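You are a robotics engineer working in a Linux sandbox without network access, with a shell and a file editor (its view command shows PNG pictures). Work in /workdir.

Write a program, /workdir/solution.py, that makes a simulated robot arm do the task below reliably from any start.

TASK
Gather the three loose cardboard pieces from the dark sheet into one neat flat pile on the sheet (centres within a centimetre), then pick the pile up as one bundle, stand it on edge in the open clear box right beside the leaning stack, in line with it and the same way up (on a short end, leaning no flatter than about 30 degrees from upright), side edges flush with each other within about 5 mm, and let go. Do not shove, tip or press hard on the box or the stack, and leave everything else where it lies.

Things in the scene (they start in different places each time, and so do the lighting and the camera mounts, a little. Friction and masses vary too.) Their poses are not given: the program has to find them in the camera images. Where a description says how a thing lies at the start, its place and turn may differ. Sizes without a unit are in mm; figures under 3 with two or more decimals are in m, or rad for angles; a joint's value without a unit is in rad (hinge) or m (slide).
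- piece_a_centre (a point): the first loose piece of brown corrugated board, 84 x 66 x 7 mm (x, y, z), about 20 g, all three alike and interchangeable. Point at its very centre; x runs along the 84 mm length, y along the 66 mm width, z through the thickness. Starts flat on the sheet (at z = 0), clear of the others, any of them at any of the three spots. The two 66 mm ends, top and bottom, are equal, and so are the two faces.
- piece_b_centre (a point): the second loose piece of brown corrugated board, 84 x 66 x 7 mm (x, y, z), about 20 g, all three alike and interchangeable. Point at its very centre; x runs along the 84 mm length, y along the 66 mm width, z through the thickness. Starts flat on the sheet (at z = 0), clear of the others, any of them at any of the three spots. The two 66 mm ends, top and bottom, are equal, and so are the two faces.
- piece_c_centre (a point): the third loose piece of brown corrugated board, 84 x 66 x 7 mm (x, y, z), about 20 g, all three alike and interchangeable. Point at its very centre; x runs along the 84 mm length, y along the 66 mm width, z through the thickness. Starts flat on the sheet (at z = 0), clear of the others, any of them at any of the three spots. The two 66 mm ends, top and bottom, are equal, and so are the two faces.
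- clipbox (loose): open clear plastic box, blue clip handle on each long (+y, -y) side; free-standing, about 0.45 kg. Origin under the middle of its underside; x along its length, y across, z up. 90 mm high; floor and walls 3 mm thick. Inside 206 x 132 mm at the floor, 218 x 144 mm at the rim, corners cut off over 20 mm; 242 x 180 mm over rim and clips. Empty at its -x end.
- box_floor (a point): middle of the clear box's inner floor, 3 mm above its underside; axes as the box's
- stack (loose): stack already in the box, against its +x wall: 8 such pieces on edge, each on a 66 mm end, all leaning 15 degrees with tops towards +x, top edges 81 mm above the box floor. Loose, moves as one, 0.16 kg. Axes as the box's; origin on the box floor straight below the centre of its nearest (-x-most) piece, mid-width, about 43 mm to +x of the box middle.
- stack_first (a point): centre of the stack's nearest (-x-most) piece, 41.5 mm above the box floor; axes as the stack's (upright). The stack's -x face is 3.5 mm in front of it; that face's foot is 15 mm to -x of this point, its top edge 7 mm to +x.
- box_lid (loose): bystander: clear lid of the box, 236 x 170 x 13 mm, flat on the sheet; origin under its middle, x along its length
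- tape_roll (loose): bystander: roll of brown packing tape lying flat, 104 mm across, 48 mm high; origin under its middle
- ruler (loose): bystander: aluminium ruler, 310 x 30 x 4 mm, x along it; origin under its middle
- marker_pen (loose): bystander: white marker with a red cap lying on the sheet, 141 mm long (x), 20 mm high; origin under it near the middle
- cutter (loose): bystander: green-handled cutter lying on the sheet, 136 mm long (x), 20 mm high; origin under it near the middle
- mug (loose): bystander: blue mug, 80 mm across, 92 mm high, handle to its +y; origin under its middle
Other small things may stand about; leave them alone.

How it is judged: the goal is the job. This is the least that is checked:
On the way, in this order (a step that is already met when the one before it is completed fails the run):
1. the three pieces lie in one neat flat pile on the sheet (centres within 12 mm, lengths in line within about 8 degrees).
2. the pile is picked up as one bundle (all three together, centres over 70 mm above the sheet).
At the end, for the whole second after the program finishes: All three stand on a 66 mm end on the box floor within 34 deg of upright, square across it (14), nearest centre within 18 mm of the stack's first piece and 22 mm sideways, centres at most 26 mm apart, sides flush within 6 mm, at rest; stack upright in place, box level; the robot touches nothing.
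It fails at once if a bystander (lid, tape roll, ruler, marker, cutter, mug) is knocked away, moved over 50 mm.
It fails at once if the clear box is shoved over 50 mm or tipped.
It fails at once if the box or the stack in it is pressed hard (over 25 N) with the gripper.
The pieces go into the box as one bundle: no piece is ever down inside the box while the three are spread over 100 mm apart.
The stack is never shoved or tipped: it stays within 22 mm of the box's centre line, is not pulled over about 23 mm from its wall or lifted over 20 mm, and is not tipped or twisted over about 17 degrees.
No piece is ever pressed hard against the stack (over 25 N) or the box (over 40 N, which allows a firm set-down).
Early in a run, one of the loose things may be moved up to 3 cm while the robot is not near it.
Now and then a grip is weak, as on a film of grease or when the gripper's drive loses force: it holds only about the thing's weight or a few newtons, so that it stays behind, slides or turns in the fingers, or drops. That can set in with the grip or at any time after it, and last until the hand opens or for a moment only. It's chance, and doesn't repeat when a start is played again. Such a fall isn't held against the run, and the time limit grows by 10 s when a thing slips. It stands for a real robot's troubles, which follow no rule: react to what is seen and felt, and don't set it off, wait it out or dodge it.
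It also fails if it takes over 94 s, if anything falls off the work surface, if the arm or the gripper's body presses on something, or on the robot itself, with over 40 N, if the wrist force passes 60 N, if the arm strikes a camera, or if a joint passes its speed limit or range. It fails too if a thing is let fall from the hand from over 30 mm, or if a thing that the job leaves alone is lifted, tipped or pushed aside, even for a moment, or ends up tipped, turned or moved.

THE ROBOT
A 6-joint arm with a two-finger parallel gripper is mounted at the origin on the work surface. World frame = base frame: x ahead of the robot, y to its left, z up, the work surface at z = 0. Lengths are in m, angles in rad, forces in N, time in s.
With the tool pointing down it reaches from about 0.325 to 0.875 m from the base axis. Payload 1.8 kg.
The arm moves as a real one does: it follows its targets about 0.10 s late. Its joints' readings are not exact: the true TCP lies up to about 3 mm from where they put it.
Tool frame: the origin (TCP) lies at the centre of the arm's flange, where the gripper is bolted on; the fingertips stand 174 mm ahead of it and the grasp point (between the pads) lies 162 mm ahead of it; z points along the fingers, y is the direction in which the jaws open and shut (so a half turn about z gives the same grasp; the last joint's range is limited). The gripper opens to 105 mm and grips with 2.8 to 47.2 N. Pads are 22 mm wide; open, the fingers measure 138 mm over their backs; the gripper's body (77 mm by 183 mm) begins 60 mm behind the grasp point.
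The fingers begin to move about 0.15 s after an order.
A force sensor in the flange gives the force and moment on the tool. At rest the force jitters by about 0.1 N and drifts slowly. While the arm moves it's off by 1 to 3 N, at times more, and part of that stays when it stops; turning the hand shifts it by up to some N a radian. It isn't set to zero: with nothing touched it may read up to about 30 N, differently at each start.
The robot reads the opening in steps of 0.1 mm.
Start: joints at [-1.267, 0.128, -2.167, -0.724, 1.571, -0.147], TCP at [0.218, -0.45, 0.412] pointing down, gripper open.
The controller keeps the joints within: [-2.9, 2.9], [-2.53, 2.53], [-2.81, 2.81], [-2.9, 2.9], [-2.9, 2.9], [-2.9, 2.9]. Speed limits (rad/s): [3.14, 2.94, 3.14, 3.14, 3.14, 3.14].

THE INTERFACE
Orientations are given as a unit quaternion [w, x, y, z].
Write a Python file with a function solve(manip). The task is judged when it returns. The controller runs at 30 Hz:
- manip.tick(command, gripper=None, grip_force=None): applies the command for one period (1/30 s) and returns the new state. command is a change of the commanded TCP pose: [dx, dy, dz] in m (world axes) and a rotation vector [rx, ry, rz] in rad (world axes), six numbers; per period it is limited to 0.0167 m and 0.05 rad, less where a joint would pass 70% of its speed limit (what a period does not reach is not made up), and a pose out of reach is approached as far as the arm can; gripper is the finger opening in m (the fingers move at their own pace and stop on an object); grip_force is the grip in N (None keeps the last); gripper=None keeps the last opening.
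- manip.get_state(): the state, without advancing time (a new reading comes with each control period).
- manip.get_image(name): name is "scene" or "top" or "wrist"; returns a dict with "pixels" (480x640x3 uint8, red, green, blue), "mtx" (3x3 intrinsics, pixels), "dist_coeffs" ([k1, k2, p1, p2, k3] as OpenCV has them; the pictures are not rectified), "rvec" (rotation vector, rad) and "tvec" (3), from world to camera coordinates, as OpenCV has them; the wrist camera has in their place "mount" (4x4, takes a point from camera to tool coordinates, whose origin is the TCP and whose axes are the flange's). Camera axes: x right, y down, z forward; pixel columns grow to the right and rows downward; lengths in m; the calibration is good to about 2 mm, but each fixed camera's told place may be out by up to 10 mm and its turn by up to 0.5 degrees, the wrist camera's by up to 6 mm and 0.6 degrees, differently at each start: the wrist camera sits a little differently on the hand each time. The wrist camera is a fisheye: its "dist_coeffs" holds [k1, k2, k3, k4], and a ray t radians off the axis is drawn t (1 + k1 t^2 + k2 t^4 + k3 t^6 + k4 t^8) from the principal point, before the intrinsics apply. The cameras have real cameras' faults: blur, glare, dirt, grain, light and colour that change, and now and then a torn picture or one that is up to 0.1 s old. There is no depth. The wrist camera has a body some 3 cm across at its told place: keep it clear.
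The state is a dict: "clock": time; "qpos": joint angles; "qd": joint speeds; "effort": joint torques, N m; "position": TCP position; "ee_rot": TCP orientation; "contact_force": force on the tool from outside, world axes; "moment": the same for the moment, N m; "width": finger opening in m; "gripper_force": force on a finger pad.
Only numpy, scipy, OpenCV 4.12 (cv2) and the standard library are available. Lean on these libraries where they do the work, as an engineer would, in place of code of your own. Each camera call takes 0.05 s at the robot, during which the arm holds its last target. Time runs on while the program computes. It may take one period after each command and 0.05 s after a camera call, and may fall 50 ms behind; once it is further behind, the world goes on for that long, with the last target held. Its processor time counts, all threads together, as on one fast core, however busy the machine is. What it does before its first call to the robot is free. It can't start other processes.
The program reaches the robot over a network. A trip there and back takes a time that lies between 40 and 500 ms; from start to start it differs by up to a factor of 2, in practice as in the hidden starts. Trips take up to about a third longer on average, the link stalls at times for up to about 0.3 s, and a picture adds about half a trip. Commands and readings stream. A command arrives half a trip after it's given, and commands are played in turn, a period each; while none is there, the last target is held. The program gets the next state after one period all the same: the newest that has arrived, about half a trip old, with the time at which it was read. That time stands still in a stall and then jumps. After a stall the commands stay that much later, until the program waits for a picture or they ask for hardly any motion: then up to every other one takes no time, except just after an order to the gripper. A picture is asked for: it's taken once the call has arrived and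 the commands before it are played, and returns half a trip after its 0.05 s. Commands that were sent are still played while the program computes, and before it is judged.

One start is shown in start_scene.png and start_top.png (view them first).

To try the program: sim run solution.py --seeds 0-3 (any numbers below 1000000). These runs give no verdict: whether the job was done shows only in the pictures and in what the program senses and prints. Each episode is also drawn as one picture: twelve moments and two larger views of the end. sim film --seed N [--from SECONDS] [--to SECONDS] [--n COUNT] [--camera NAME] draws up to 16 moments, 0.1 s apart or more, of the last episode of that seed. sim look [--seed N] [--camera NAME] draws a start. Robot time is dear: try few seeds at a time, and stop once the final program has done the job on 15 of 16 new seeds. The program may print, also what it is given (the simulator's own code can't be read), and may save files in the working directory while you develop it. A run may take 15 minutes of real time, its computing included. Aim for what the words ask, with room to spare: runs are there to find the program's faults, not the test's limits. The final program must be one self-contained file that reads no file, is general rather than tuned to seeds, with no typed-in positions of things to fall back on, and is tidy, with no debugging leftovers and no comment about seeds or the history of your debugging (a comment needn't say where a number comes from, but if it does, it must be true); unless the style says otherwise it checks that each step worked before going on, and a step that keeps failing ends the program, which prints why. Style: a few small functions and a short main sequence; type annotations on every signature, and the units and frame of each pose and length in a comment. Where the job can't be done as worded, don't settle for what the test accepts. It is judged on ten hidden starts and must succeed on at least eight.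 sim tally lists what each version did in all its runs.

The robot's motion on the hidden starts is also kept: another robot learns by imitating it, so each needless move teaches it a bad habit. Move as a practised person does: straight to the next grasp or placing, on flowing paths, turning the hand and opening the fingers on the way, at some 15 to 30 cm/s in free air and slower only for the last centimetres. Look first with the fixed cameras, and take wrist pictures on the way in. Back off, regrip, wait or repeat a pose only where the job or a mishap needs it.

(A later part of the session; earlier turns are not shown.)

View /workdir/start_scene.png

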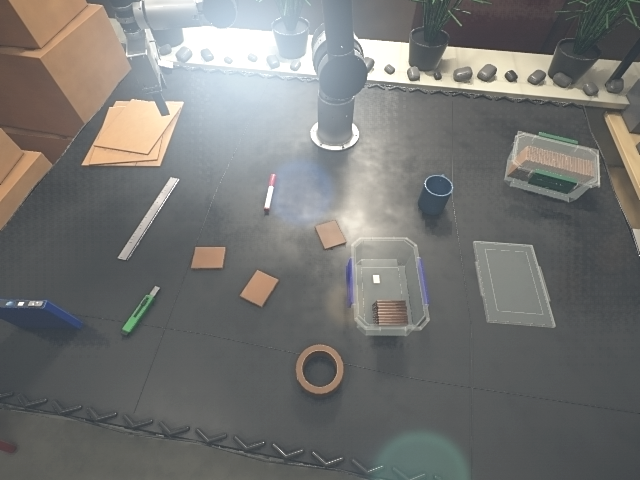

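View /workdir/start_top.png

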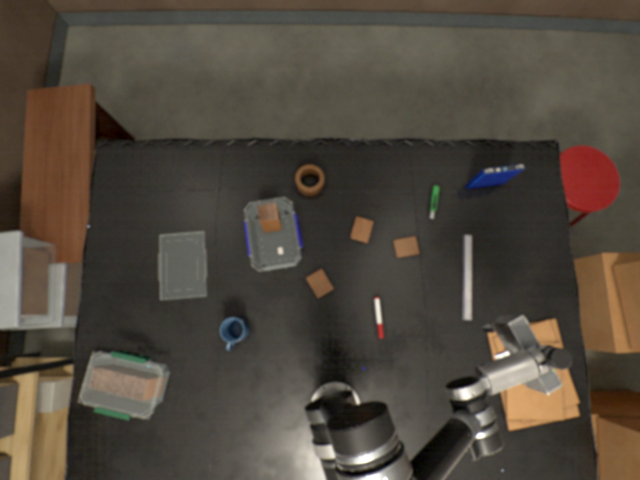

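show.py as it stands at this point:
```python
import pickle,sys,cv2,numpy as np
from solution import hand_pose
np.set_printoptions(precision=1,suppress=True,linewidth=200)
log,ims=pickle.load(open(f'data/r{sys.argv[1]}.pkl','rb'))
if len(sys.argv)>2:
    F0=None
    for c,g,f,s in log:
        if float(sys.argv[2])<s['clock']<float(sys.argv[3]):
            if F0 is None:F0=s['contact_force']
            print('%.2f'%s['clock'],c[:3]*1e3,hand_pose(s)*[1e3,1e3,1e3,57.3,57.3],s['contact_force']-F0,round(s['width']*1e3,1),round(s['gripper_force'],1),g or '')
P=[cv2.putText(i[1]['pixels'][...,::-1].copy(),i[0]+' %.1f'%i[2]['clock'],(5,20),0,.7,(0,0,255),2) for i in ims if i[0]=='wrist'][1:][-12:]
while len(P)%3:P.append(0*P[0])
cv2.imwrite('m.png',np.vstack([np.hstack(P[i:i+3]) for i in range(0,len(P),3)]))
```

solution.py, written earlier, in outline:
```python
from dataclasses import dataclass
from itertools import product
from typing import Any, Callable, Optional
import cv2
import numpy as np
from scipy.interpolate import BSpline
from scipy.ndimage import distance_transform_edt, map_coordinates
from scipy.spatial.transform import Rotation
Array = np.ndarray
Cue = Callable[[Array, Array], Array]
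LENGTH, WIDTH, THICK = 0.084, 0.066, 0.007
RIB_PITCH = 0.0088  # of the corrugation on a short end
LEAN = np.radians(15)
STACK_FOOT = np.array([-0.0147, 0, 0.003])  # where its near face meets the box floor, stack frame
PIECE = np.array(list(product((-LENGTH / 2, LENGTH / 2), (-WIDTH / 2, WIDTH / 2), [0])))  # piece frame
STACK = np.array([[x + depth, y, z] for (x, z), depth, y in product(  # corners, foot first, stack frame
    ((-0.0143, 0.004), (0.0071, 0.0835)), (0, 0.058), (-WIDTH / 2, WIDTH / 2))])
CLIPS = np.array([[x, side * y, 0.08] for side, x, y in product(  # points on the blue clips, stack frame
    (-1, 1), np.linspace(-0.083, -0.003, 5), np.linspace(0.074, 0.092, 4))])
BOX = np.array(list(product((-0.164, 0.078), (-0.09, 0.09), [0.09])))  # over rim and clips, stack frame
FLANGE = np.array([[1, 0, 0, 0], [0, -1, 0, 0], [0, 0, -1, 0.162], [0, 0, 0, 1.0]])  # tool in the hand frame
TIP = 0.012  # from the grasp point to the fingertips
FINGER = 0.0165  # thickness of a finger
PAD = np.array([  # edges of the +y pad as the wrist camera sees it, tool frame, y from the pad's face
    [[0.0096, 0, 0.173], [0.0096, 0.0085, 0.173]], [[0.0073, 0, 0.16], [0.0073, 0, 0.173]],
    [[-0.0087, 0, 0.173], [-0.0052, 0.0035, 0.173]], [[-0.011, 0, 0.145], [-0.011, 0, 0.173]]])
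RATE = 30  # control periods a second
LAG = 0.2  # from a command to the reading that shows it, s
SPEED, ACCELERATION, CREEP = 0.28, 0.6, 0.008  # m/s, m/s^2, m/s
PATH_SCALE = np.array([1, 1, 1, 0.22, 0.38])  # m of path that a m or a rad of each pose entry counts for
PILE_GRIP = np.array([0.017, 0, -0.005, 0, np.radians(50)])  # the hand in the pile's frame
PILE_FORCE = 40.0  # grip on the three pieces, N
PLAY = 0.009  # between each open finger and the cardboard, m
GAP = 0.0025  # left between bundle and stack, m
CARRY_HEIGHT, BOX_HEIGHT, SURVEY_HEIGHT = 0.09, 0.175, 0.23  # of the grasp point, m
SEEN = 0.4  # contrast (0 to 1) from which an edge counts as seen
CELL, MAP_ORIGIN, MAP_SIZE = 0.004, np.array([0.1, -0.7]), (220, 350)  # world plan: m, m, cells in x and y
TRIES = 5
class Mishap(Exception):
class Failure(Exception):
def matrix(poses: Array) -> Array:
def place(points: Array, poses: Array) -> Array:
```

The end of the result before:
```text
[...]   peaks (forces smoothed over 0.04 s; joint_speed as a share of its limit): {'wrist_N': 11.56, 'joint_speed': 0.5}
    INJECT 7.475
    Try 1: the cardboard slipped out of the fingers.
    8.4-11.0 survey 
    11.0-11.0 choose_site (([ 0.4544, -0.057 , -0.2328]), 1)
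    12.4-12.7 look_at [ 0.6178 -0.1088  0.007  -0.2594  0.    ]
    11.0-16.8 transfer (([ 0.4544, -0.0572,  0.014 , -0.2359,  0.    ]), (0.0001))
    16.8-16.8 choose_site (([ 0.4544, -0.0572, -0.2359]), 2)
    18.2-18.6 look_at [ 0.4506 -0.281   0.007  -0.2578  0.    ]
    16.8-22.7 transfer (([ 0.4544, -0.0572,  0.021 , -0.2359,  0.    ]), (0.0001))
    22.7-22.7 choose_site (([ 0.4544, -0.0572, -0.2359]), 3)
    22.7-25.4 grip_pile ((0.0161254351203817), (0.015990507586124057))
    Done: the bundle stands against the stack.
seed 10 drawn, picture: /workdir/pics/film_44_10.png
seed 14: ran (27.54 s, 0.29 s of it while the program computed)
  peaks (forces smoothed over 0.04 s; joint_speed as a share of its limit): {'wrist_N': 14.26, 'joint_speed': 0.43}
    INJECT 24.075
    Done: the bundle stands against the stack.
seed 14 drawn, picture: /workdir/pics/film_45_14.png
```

```bash
cd /workdir; python - <<'E'
import pickle,cv2,numpy as np
log,ims=pickle.load(open('data/rm_7.pkl','rb'))
P=[cv2.putText(i[1]['pixels'][...,::-1].copy(),i[0]+' %.1f'%i[2]['clock'],(5,20),0,.7,(0,0,255),2) for i in ims if i[0]=='wrist' and 22<i[2]['clock']<55]
log,ims=pickle.load(open('data/rx_14.pkl','rb'))
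P+=[i[1]['pixels'][...,::-1] for i in ims if i[0]=='wrist'][-1:]
while len(P)%3:P.append(0*P[0])
cv2.imwrite('m2.png',np.vstack([np.hstack(P[i:i+3]) for i in range(0,len(P),3)]))
E
python show.py m_7 21.5 23 | cut -c1-120 | awk 'NR%3==0';python show.py m_7 24 26.8 | cut -c1-120 | awk 'NR%3==0'; python show.py x_14 23.9 25 | cut -c1-120 | awk 'NR%3==0'; python show.py w_6 31.2 32.4 | cut -c1-120 | awk 'NR%3==0'
```

View /workdir/m2.png

```text
21.60 [ 0.6 -6.2  0.1] [484.9 -80.5  88.8 -89.4  -0.2] [-0.8  0.4 -0.2] 83.8 25.0 
21.70 [ 0.6 -6.2 -0.4] [486.8 -99.   90.7 -84.1  -0.2] [-0.2 -0.5  0.3] 83.8 25.0 
21.80 [ 0.6 -6.1 -1.1] [ 489.4 -117.8   92.9  -78.8   -0.4] [-0.4  0.3 -0.3] 83.8 25.0 
21.90 [ 0.6 -6.  -2.3] [ 492.6 -136.8   94.1  -73.5   -0.6] [-0.2  1.   0.9] 83.8 25.0 
22.00 [ 0.5 -4.8 -3.5] [ 494.9 -155.4   90.9  -68.2   -0.8] [-0.7  2.2  1.4] 83.5 25.0 
22.10 [ 0.3 -3.1 -4.2] [ 495.8 -172.3   82.4  -63.3   -0.5] [0.  1.  1.3] 83.5 25.0 
22.20 [ 0.2 -1.8 -4.7] [ 496.4 -185.7   70.8  -59.6   -0.3] [-0.6  2.5  1.6] 83.5 25.0 
22.30 [ 0.1 -0.6 -3.3] [ 497.4 -194.8   57.8  -57.    -0.3] [-0.9  1.1  0.6] 83.5 25.0 
22.40 [ 0.  -0.1 -1.9] [ 497.4 -199.4   43.7  -55.7   -0.2] [-0.1  1.7  0.3] 83.5 25.0 
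22.50 [ 0.  -0.  -1.1] [ 496.9 -201.    32.8  -55.1   -0. ] [-0.9  1.6  0.2] 83.5 25.0 
22.60 [0. 0. 0.] [ 497.1 -203.1   27.4  -55.    -0.1] [-2.1  2.8  9. ] 83.5 25.0 
22.70 [0. 0. 0.] [ 498.2 -205.4   26.1  -55.1   -0.5] [-0.3  3.4  8.5] 83.6 25.0 0.10200000000000001
22.80 [0. 0. 0.] [ 498.2 -205.7   25.6  -55.2   -0.5] [-0.   3.4  9. ] 83.6 25.0 
22.90 [0. 0. 0.] [ 497.9 -205.6   25.3  -55.2   -0.4] [-1.6  2.2 -0.2] 85.0 0.0 
24.10 [ 0.  -0.   0.6] [ 498.8 -209.1   85.7  -12.1   -0.5] [ 0.  -0.1 -0.2] 102.0 0.0 
24.20 [0.  0.  0.4] [ 498.7 -208.8   87.7   -4.9   -0.5] [0.  0.4 0.6] 102.0 0.0 
24.30 [0.  0.  0.3] [ 498.6 -208.8   89.2    2.3   -0.4] [-0.4  0.5  1.3] 102.0 0.0 
24.40 [0.  0.  0.2] [ 498.5 -208.7   90.3    9.5   -0.4] [-1.2  0.6 -0.1] 102.0 0.0 
24.50 [0.  0.  0.1] [ 498.4 -208.5   91.1   16.6   -0.4] [-1.6  0.8  0.1] 102.0 0.0 
24.60 [-0.  0.  0.] [ 498.4 -208.5   91.5   23.    -0.3] [-2.2  0.3  0. ] 102.0 0.0 
24.70 [0. 0. 0.] [ 498.3 -208.4   91.7   28.1   -0.3] [-2.6 -0.2  0.3] 102.0 0.0 
24.80 [0. 0. 0.] [ 498.3 -208.4   91.7   31.7   -0.2] [-2.4  0.   0.2] 102.0 0.0 
24.90 [ 0.4  0.3 -0.1] [ 498.2 -208.4   91.7   33.7   -0.2] [-2.2 -0.3 -0.1] 102.0 0.0 
25.00 [ 0.9  0.6 -0.2] [ 498.  -208.2   91.6   34.4   -0.2] [-2.1  0.   0.4] 102.0 0.0 
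25.10 [ 1.6  1.1 -0.4] [ 496.6 -208.2   90.9   34.5    0.1] [-2.1 -0.   0.6] 96.8 0.0 
25.20 [ 2.4  1.7 -0.7] [ 491.9 -209.1   88.    34.3    1.6] [-2.9  0.1  0.5] 85.8 0.0 
25.30 [ 3.2  2.2 -1.1] [ 491.5 -208.5   86.5   34.3    3.7] [-2.3 -0.3  1. ] 84.2 0.0 
25.40 [ 3.5  2.4 -1.6] [ 492.7 -208.    85.3   34.3    6.6] [-2.1 -0.3  1.1] 84.1 0.0 
25.50 [ 3.5  2.4 -2. ] [ 494.  -207.4   84.3   34.3   10.3] [-2.4  0.1  0.6] 84.1 0.0 
25.60 [ 3.4  2.4 -2.4] [ 496.2 -206.9   84.5   34.3   14.2] [-2.3 -0.   0.4] 84.1 0.0 
25.70 [ 3.3  2.3 -2.8] [ 498.2 -206.4   83.8   34.2   18.2] [-1.9  0.3  1.3] 84.1 0.0 
25.80 [ 3.2  2.2 -3.2] [ 499.4 -205.5   80.7   34.2   22.3] [-2.   1.3  1.3] 84.1 0.0 
25.90 [ 3.1  2.1 -3.6] [ 500.5 -204.7   77.    34.2   26.5] [-1.9  1.1  0.5] 84.1 0.0 
26.00 [ 2.9  2.  -4.1] [ 501.6 -203.9   72.9   34.2   30.6] [-1.4  0.7  0.2] 84.1 0.0 
26.10 [ 2.8  1.9 -4.8] [ 502.9 -203.2   68.2   34.2   34.7] [-1.1  0.1  1. ] 84.1 0.0 
26.20 [ 2.1  1.4 -4.6] [ 504.1 -202.4   62.6   34.2   38.8] [-1.2  1.   0.5] 84.1 0.0 
26.30 [ 1.4  1.  -4.1] [ 505.4 -201.6   55.7   34.2   42.6] [-1.6  1.   0.1] 84.1 0.0 
26.40 [ 0.8  0.5 -3.2] [ 506.3 -200.8   47.7   34.3   45.6] [-1.2  1.4  0.3] 84.1 0.0 
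26.50 [ 0.3  0.2 -2.1] [ 506.8 -200.3   39.7   34.3   47.8] [-0.4  0.7 -0. ] 84.1 0.0 
26.60 [ 0.1  0.1 -1.2] [ 507.5 -199.8   32.5   34.3   49. ] [-0.8  1.   0.7] 84.1 0.0 
26.70 [ 0.   0.  -0.7] [ 508.3 -199.1   26.5   34.5   49.6] [-2.   2.2 10.1] 84.1 5.6 
23.98 [ 0.   0.  -5.9] [587.4 233.9 125.3  23.6 -24.9] [-0.9 -1.2 -1.2] 65.7 40.0 
24.07 [ 0.   0.  -4.3] [588.8 234.3 115.   23.6 -25.1] [-0.4 -0.4  0.5] 65.7 40.0 
24.18 [ 0.  -0.  -2.5] [589.2 234.4 100.4  23.6 -25.2] [-1.1 -0.7 -0.8] 65.7 40.0 
24.27 [ 0.   0.  -1.4] [588.1 234.2  84.4  23.6 -24.9] [-0.6 -0.9 -0.9] 65.7 40.0 
24.38 [ 0.   0.  -0.8] [587.8 234.   75.6  23.6 -24.8] [-0.1 -1.4  0.4] 67.2 0.3 0.05
24.48 [ 0.   0.  -0.5] [588.3 234.1  72.9  23.6 -25. ] [-0.7 -0.8  0.4] 67.5 0.0 
24.57 [0. 0. 0.] [588.8 234.3  72.2  23.6 -25.2] [-0.8 -0.8  0.6] 67.2 0.0 
24.68 [ 0.   0.  -0.1] [589.2 234.4  71.9  23.6 -25.3] [-2.7 -1.5  4.7] 65.7 40.0 
24.77 [0. 0. 0.] [589.3 234.4  71.8  23.6 -25.4] [-5.  -1.8  8.3] 65.7 40.0 
24.88 [0. 0. 0.] [589.5 234.4  72.4  23.6 -25.4] [-1.1 -1.2  0.1] 65.7 40.0 
24.98 [0. 0. 0.] [589.8 234.5  73.4  23.6 -25.4] [-0.7 -0.7  0. ] 68.8 0.0 
31.27 [ 0.   0.  -0.3] [627.4 -75.1  15.5  24.2  -0.1] [ 0.1 -0.1 -0.4] 84.1 0.0 
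31.38 [0. 0. 0.] [627.3 -75.1  14.5  24.2  -0.1] [-0.1  0.3  0.5] 84.1 0.0 
31.48 [0. 0. 0.] [627.3 -75.1  13.7  24.2  -0.1] [-0.5 -0.3 -0.2] 84.1 0.0 
31.57 [0. 0. 0.] [627.3 -75.1  13.   24.2  -0.1] [-0.1 -0.2 -0.4] 84.1 0.0 
31.68 [0. 0. 0.] [627.3 -75.1  12.9  24.2  -0.1] [-0.  -0.  -0.1] 78.7 0.0 
31.77 [0. 0. 0.] [627.3 -75.1  12.9  24.2  -0.1] [ 0.  -0.  -0.5] 65.6 25.0 
31.88 [-0.  -0.   0.7] [627.3 -75.1  12.9  24.2  -0.1] [-0.3 -0.1 -0.5] 65.6 25.0 
31.98 [-0.  -0.   2.3] [627.3 -75.1  12.9  24.2  -0.1] [-0.3  0.  -0.5] 65.7 14.0 
32.07 [-0.  -0.3  4.3] [627.3 -75.1  12.9  24.2  -0.1] [-0.3 -0.  -0.3] 66.0 0.9 
32.17 [-0.2 -1.1  6.1] [627.3 -75.1  13.1  24.2  -0.1] [-0.9  0.3 -1.7] 66.0 0.7 
32.27 [-0.4 -2.4  5.7] [627.9 -75.2  18.8  24.2  -0.1] [-0.4 -0.4 -2.3] 64.7 0.0 
32.38 [0. 0. 0.] [630.2 -75.8  35.1  24.2  -0.3] [-0.1 -0.3 -0.6] 51.8 0.0
```

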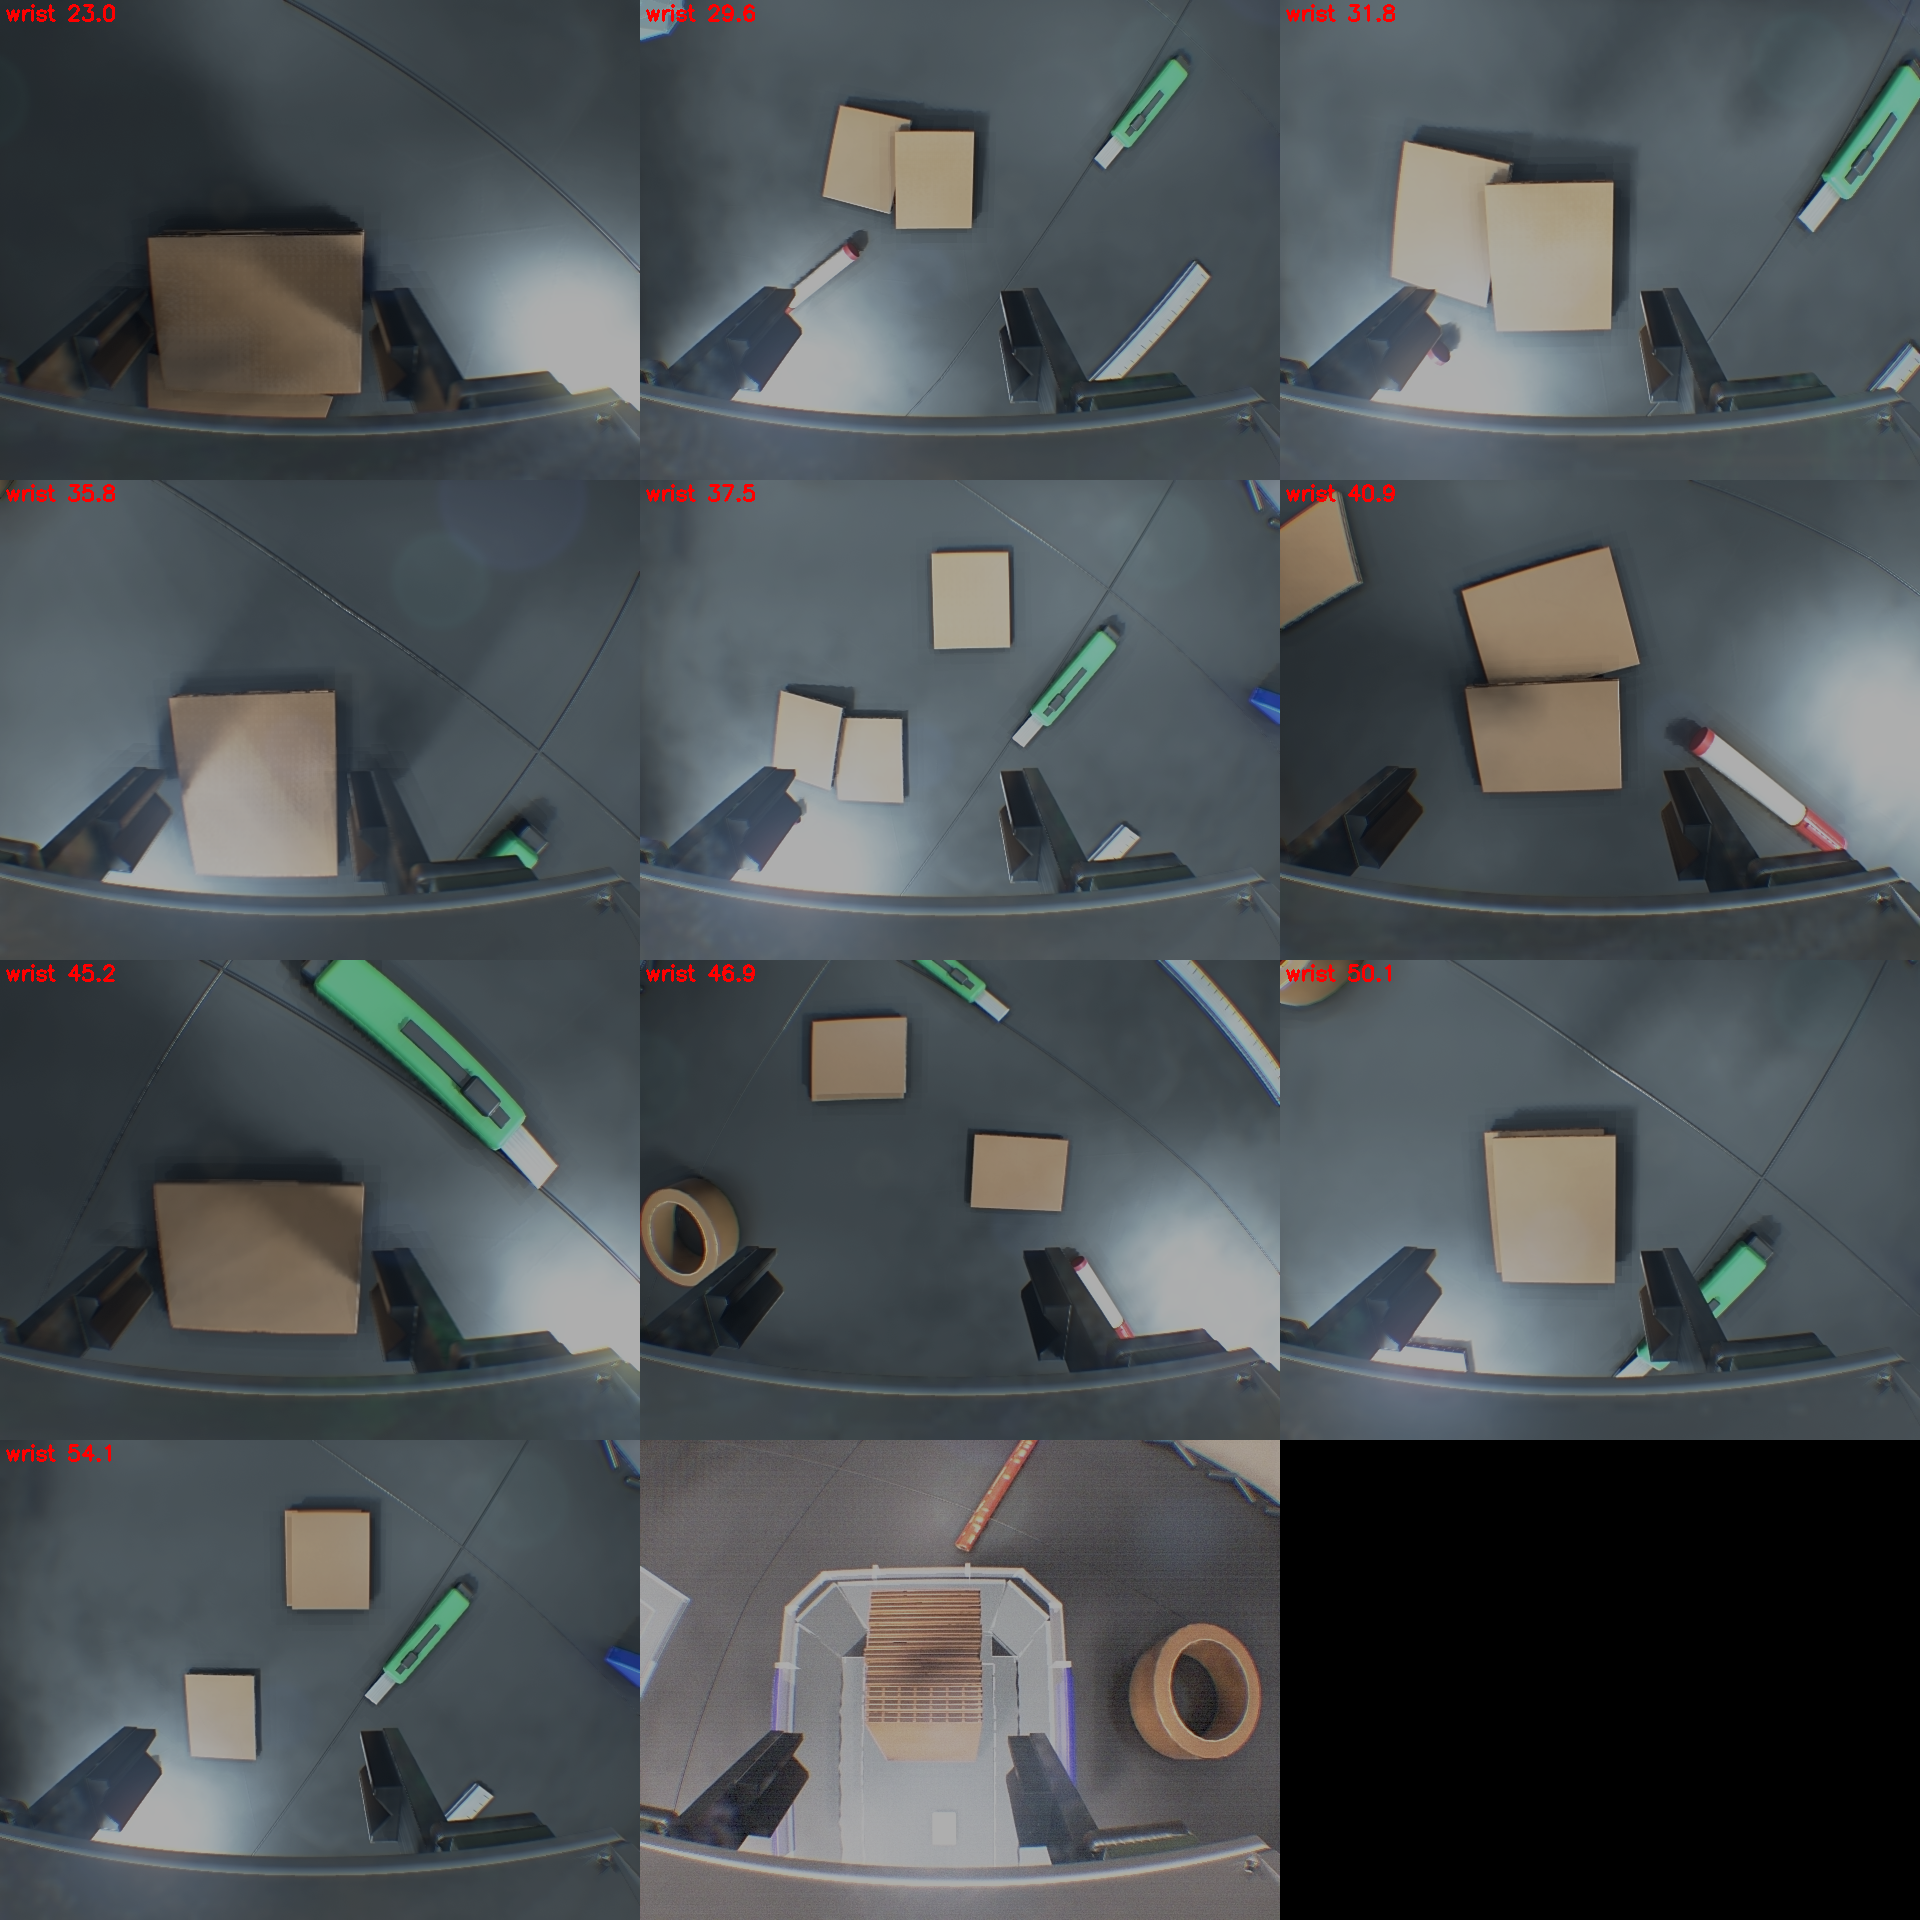

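```bash
cd /workdir; python - <<'E'
import pickle,cv2,numpy as np
log,ims=pickle.load(open('data/rm_7.pkl','rb'))
P=[cv2.putText(i[1]['pixels'][...,::-1].copy(),i[0]+' %.1f'%i[2]['clock'],(5,20),0,.7,(0,0,255),2) for i in ims if (i[0]=='wrist' and 1<i[2]['clock']<22) or (i[0]=='scene' and i[2]['clock']<22)]
while len(P)%3:P.append(0*P[0])
cv2.imwrite('m2.png',np.vstack([np.hstack(P[i:i+3]) for i in range(0,len(P),3)]))
from solution import *
np.set_printoptions(precision=1,suppress=True,linewidth=200)
import glob
for f in sorted(glob.glob('data/r[_m]_*.pkl')+glob.glob('data/r_*.pkl')):
    log,ims=pickle.load(open(f,'rb')); out=[]
    for k,l in enumerate(log[:-8]):
        if l[1] and l[1]>.08 and l[3]['gripper_force']>15 and hand_pose(l[3])[2]<.04:
            F=np.array([x[3]['contact_force'] for x in log[k-12:k+5]]); H=np.array([hand_pose(x[3])[:3] for x in log[k-6:k+7]])
            out.append(f"F{np.abs(F[:,2]-F[0,2]).max():.0f} dz{(H[:,2].min()-H[-1,2])*1e3:.1f} lat{np.linalg.norm(H[6,:2]-H[-1,:2])*1e3:.1f}/{np.linalg.norm(H[3,:2]-H[-1,:2])*1e3:.1f}")
    print(f,out)
E
```

View /workdir/m2.png

```text
data/r_0.pkl ['F1 dz-0.3 lat1.0/2.0', 'F1 dz-0.3 lat1.8/3.6']
data/r_1.pkl ['F1 dz-0.3 lat1.9/3.9', 'F1 dz-0.1 lat2.4/4.6']
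data/r_11.pkl ['F2 dz-0.0 lat0.2/0.6', 'F1 dz-0.1 lat2.3/4.0']
data/r_12.pkl ['F1 dz-0.3 lat2.0/3.8', 'F1 dz-0.1 lat2.8/4.6']
data/r_13.pkl ['F1 dz0.0 lat2.0/4.5', 'F2 dz-0.3 lat1.8/3.5']
data/r_15.pkl ['F1 dz-0.2 lat2.2/4.6', 'F2 dz-0.3 lat1.9/3.8']
data/r_2.pkl ['F1 dz-0.2 lat2.2/3.8', 'F1 dz-0.1 lat2.7/4.9']
data/r_3.pkl ['F2 dz-0.1 lat1.4/3.0', 'F1 dz-0.3 lat1.7/2.9']
data/r_4.pkl ['F1 dz-0.4 lat0.9/1.2', 'F1 dz-0.0 lat2.6/5.0']
data/r_5.pkl ['F2 dz-0.1 lat0.2/0.8', 'F1 dz-0.1 lat1.6/3.3']
data/r_8.pkl ['F2 dz-0.0 lat2.0/3.2', 'F1 dz0.0 lat2.0/3.3', 'F1 dz-0.3 lat2.4/4.0']
data/r_9.pkl ['F1 dz-0.2 lat0.8/2.2', 'F1 dz-0.2 lat1.2/1.9']
data/rm_7.pkl ['F1 dz-0.1 lat1.0/2.0', 'F1 dz0.0 lat1.1/2.2', 'F12 dz0.0 lat0.4/2.6', 'F2 dz-0.2 lat0.4/1.1', 'F2 dz0.0 lat2.9/4.2']
```

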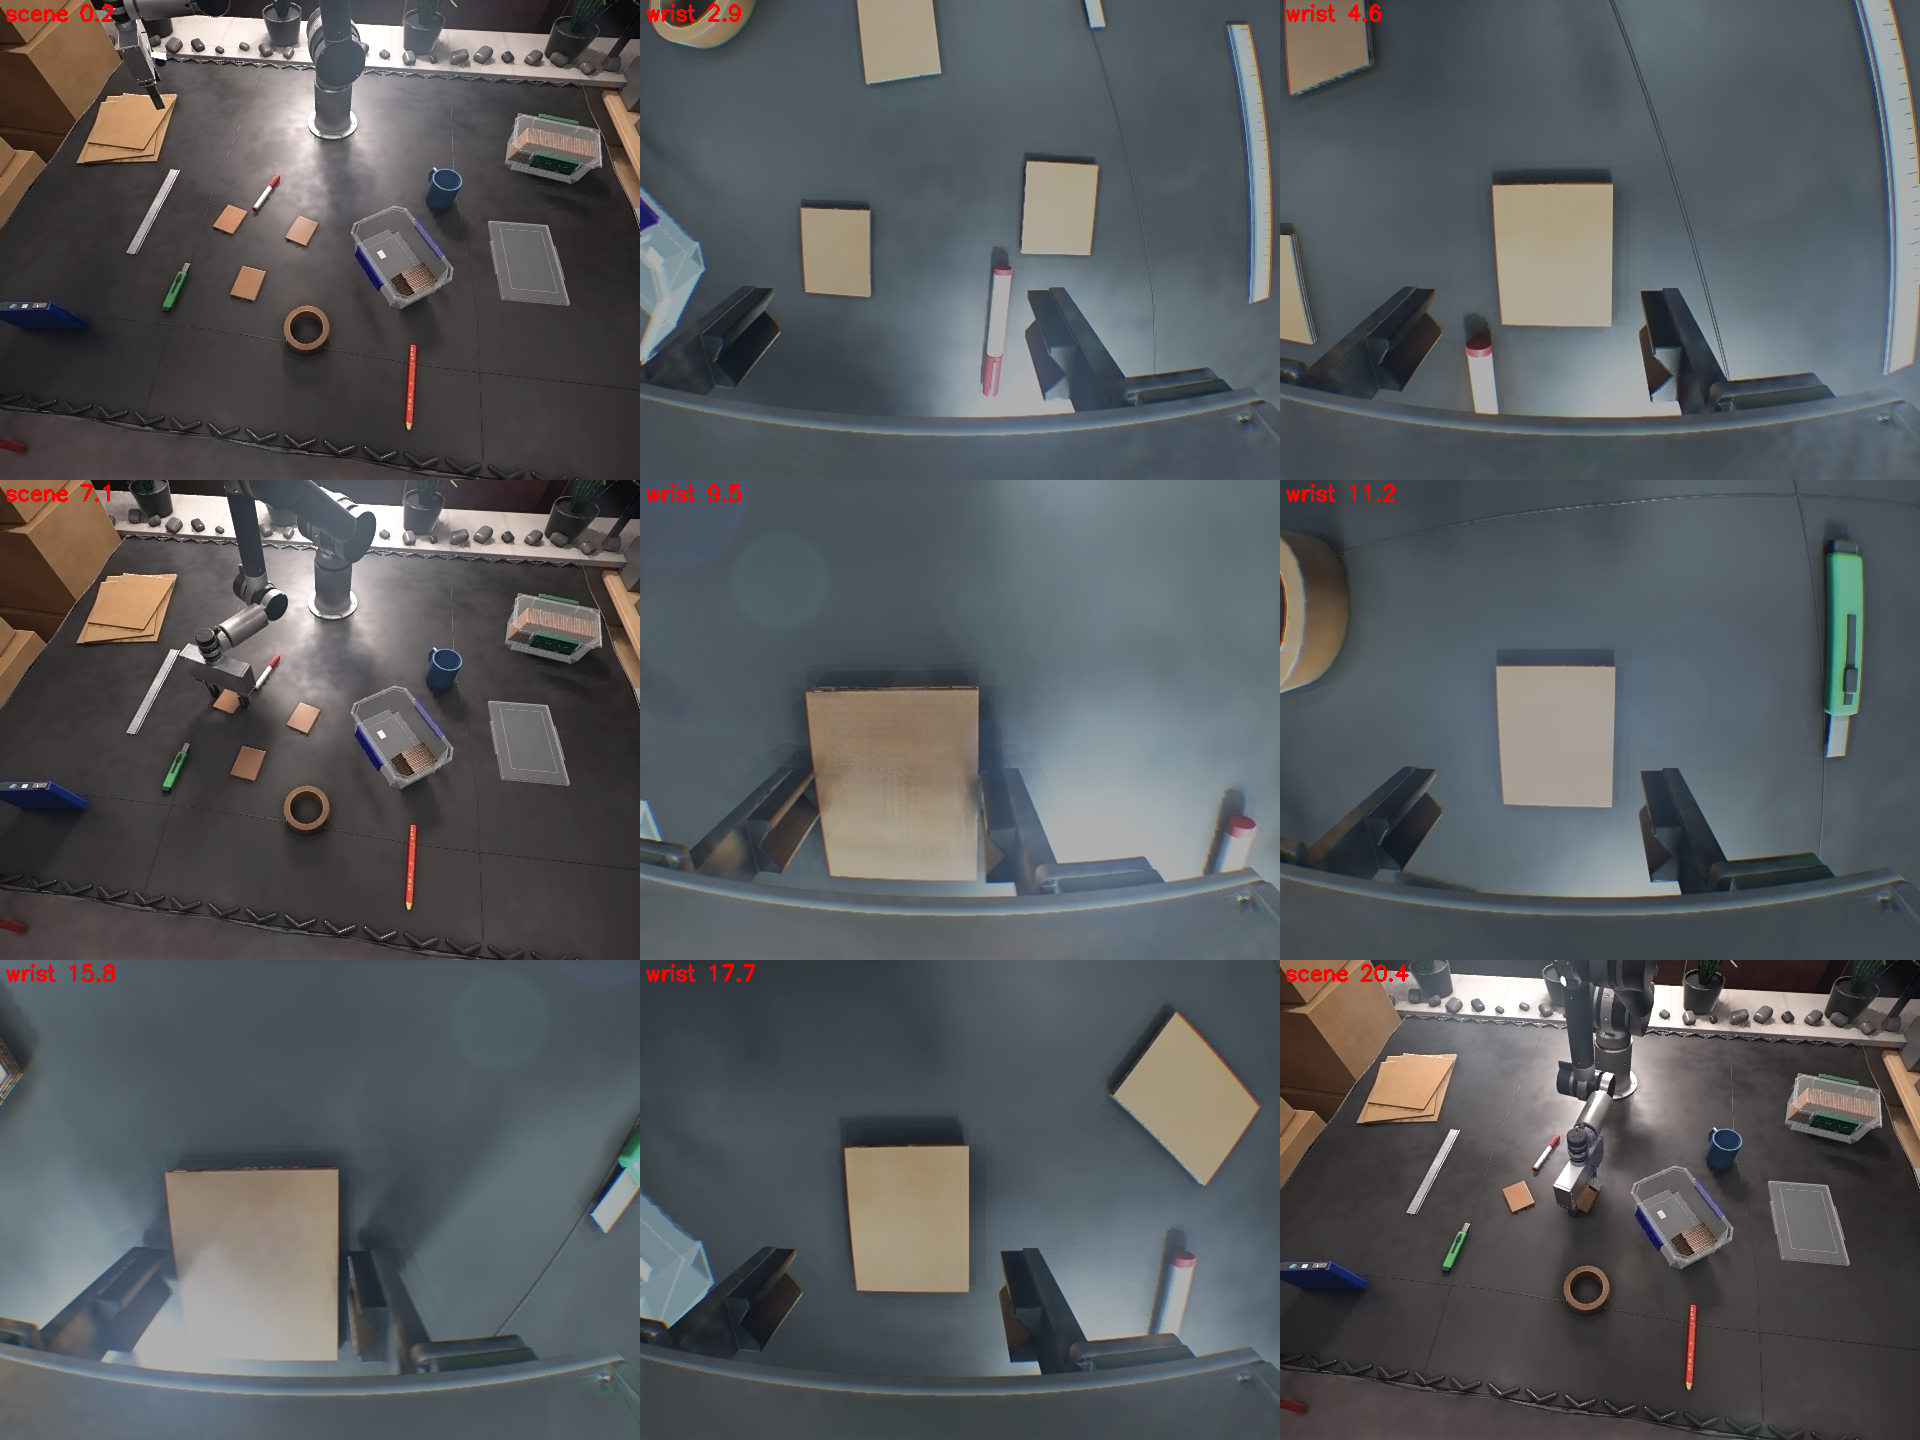

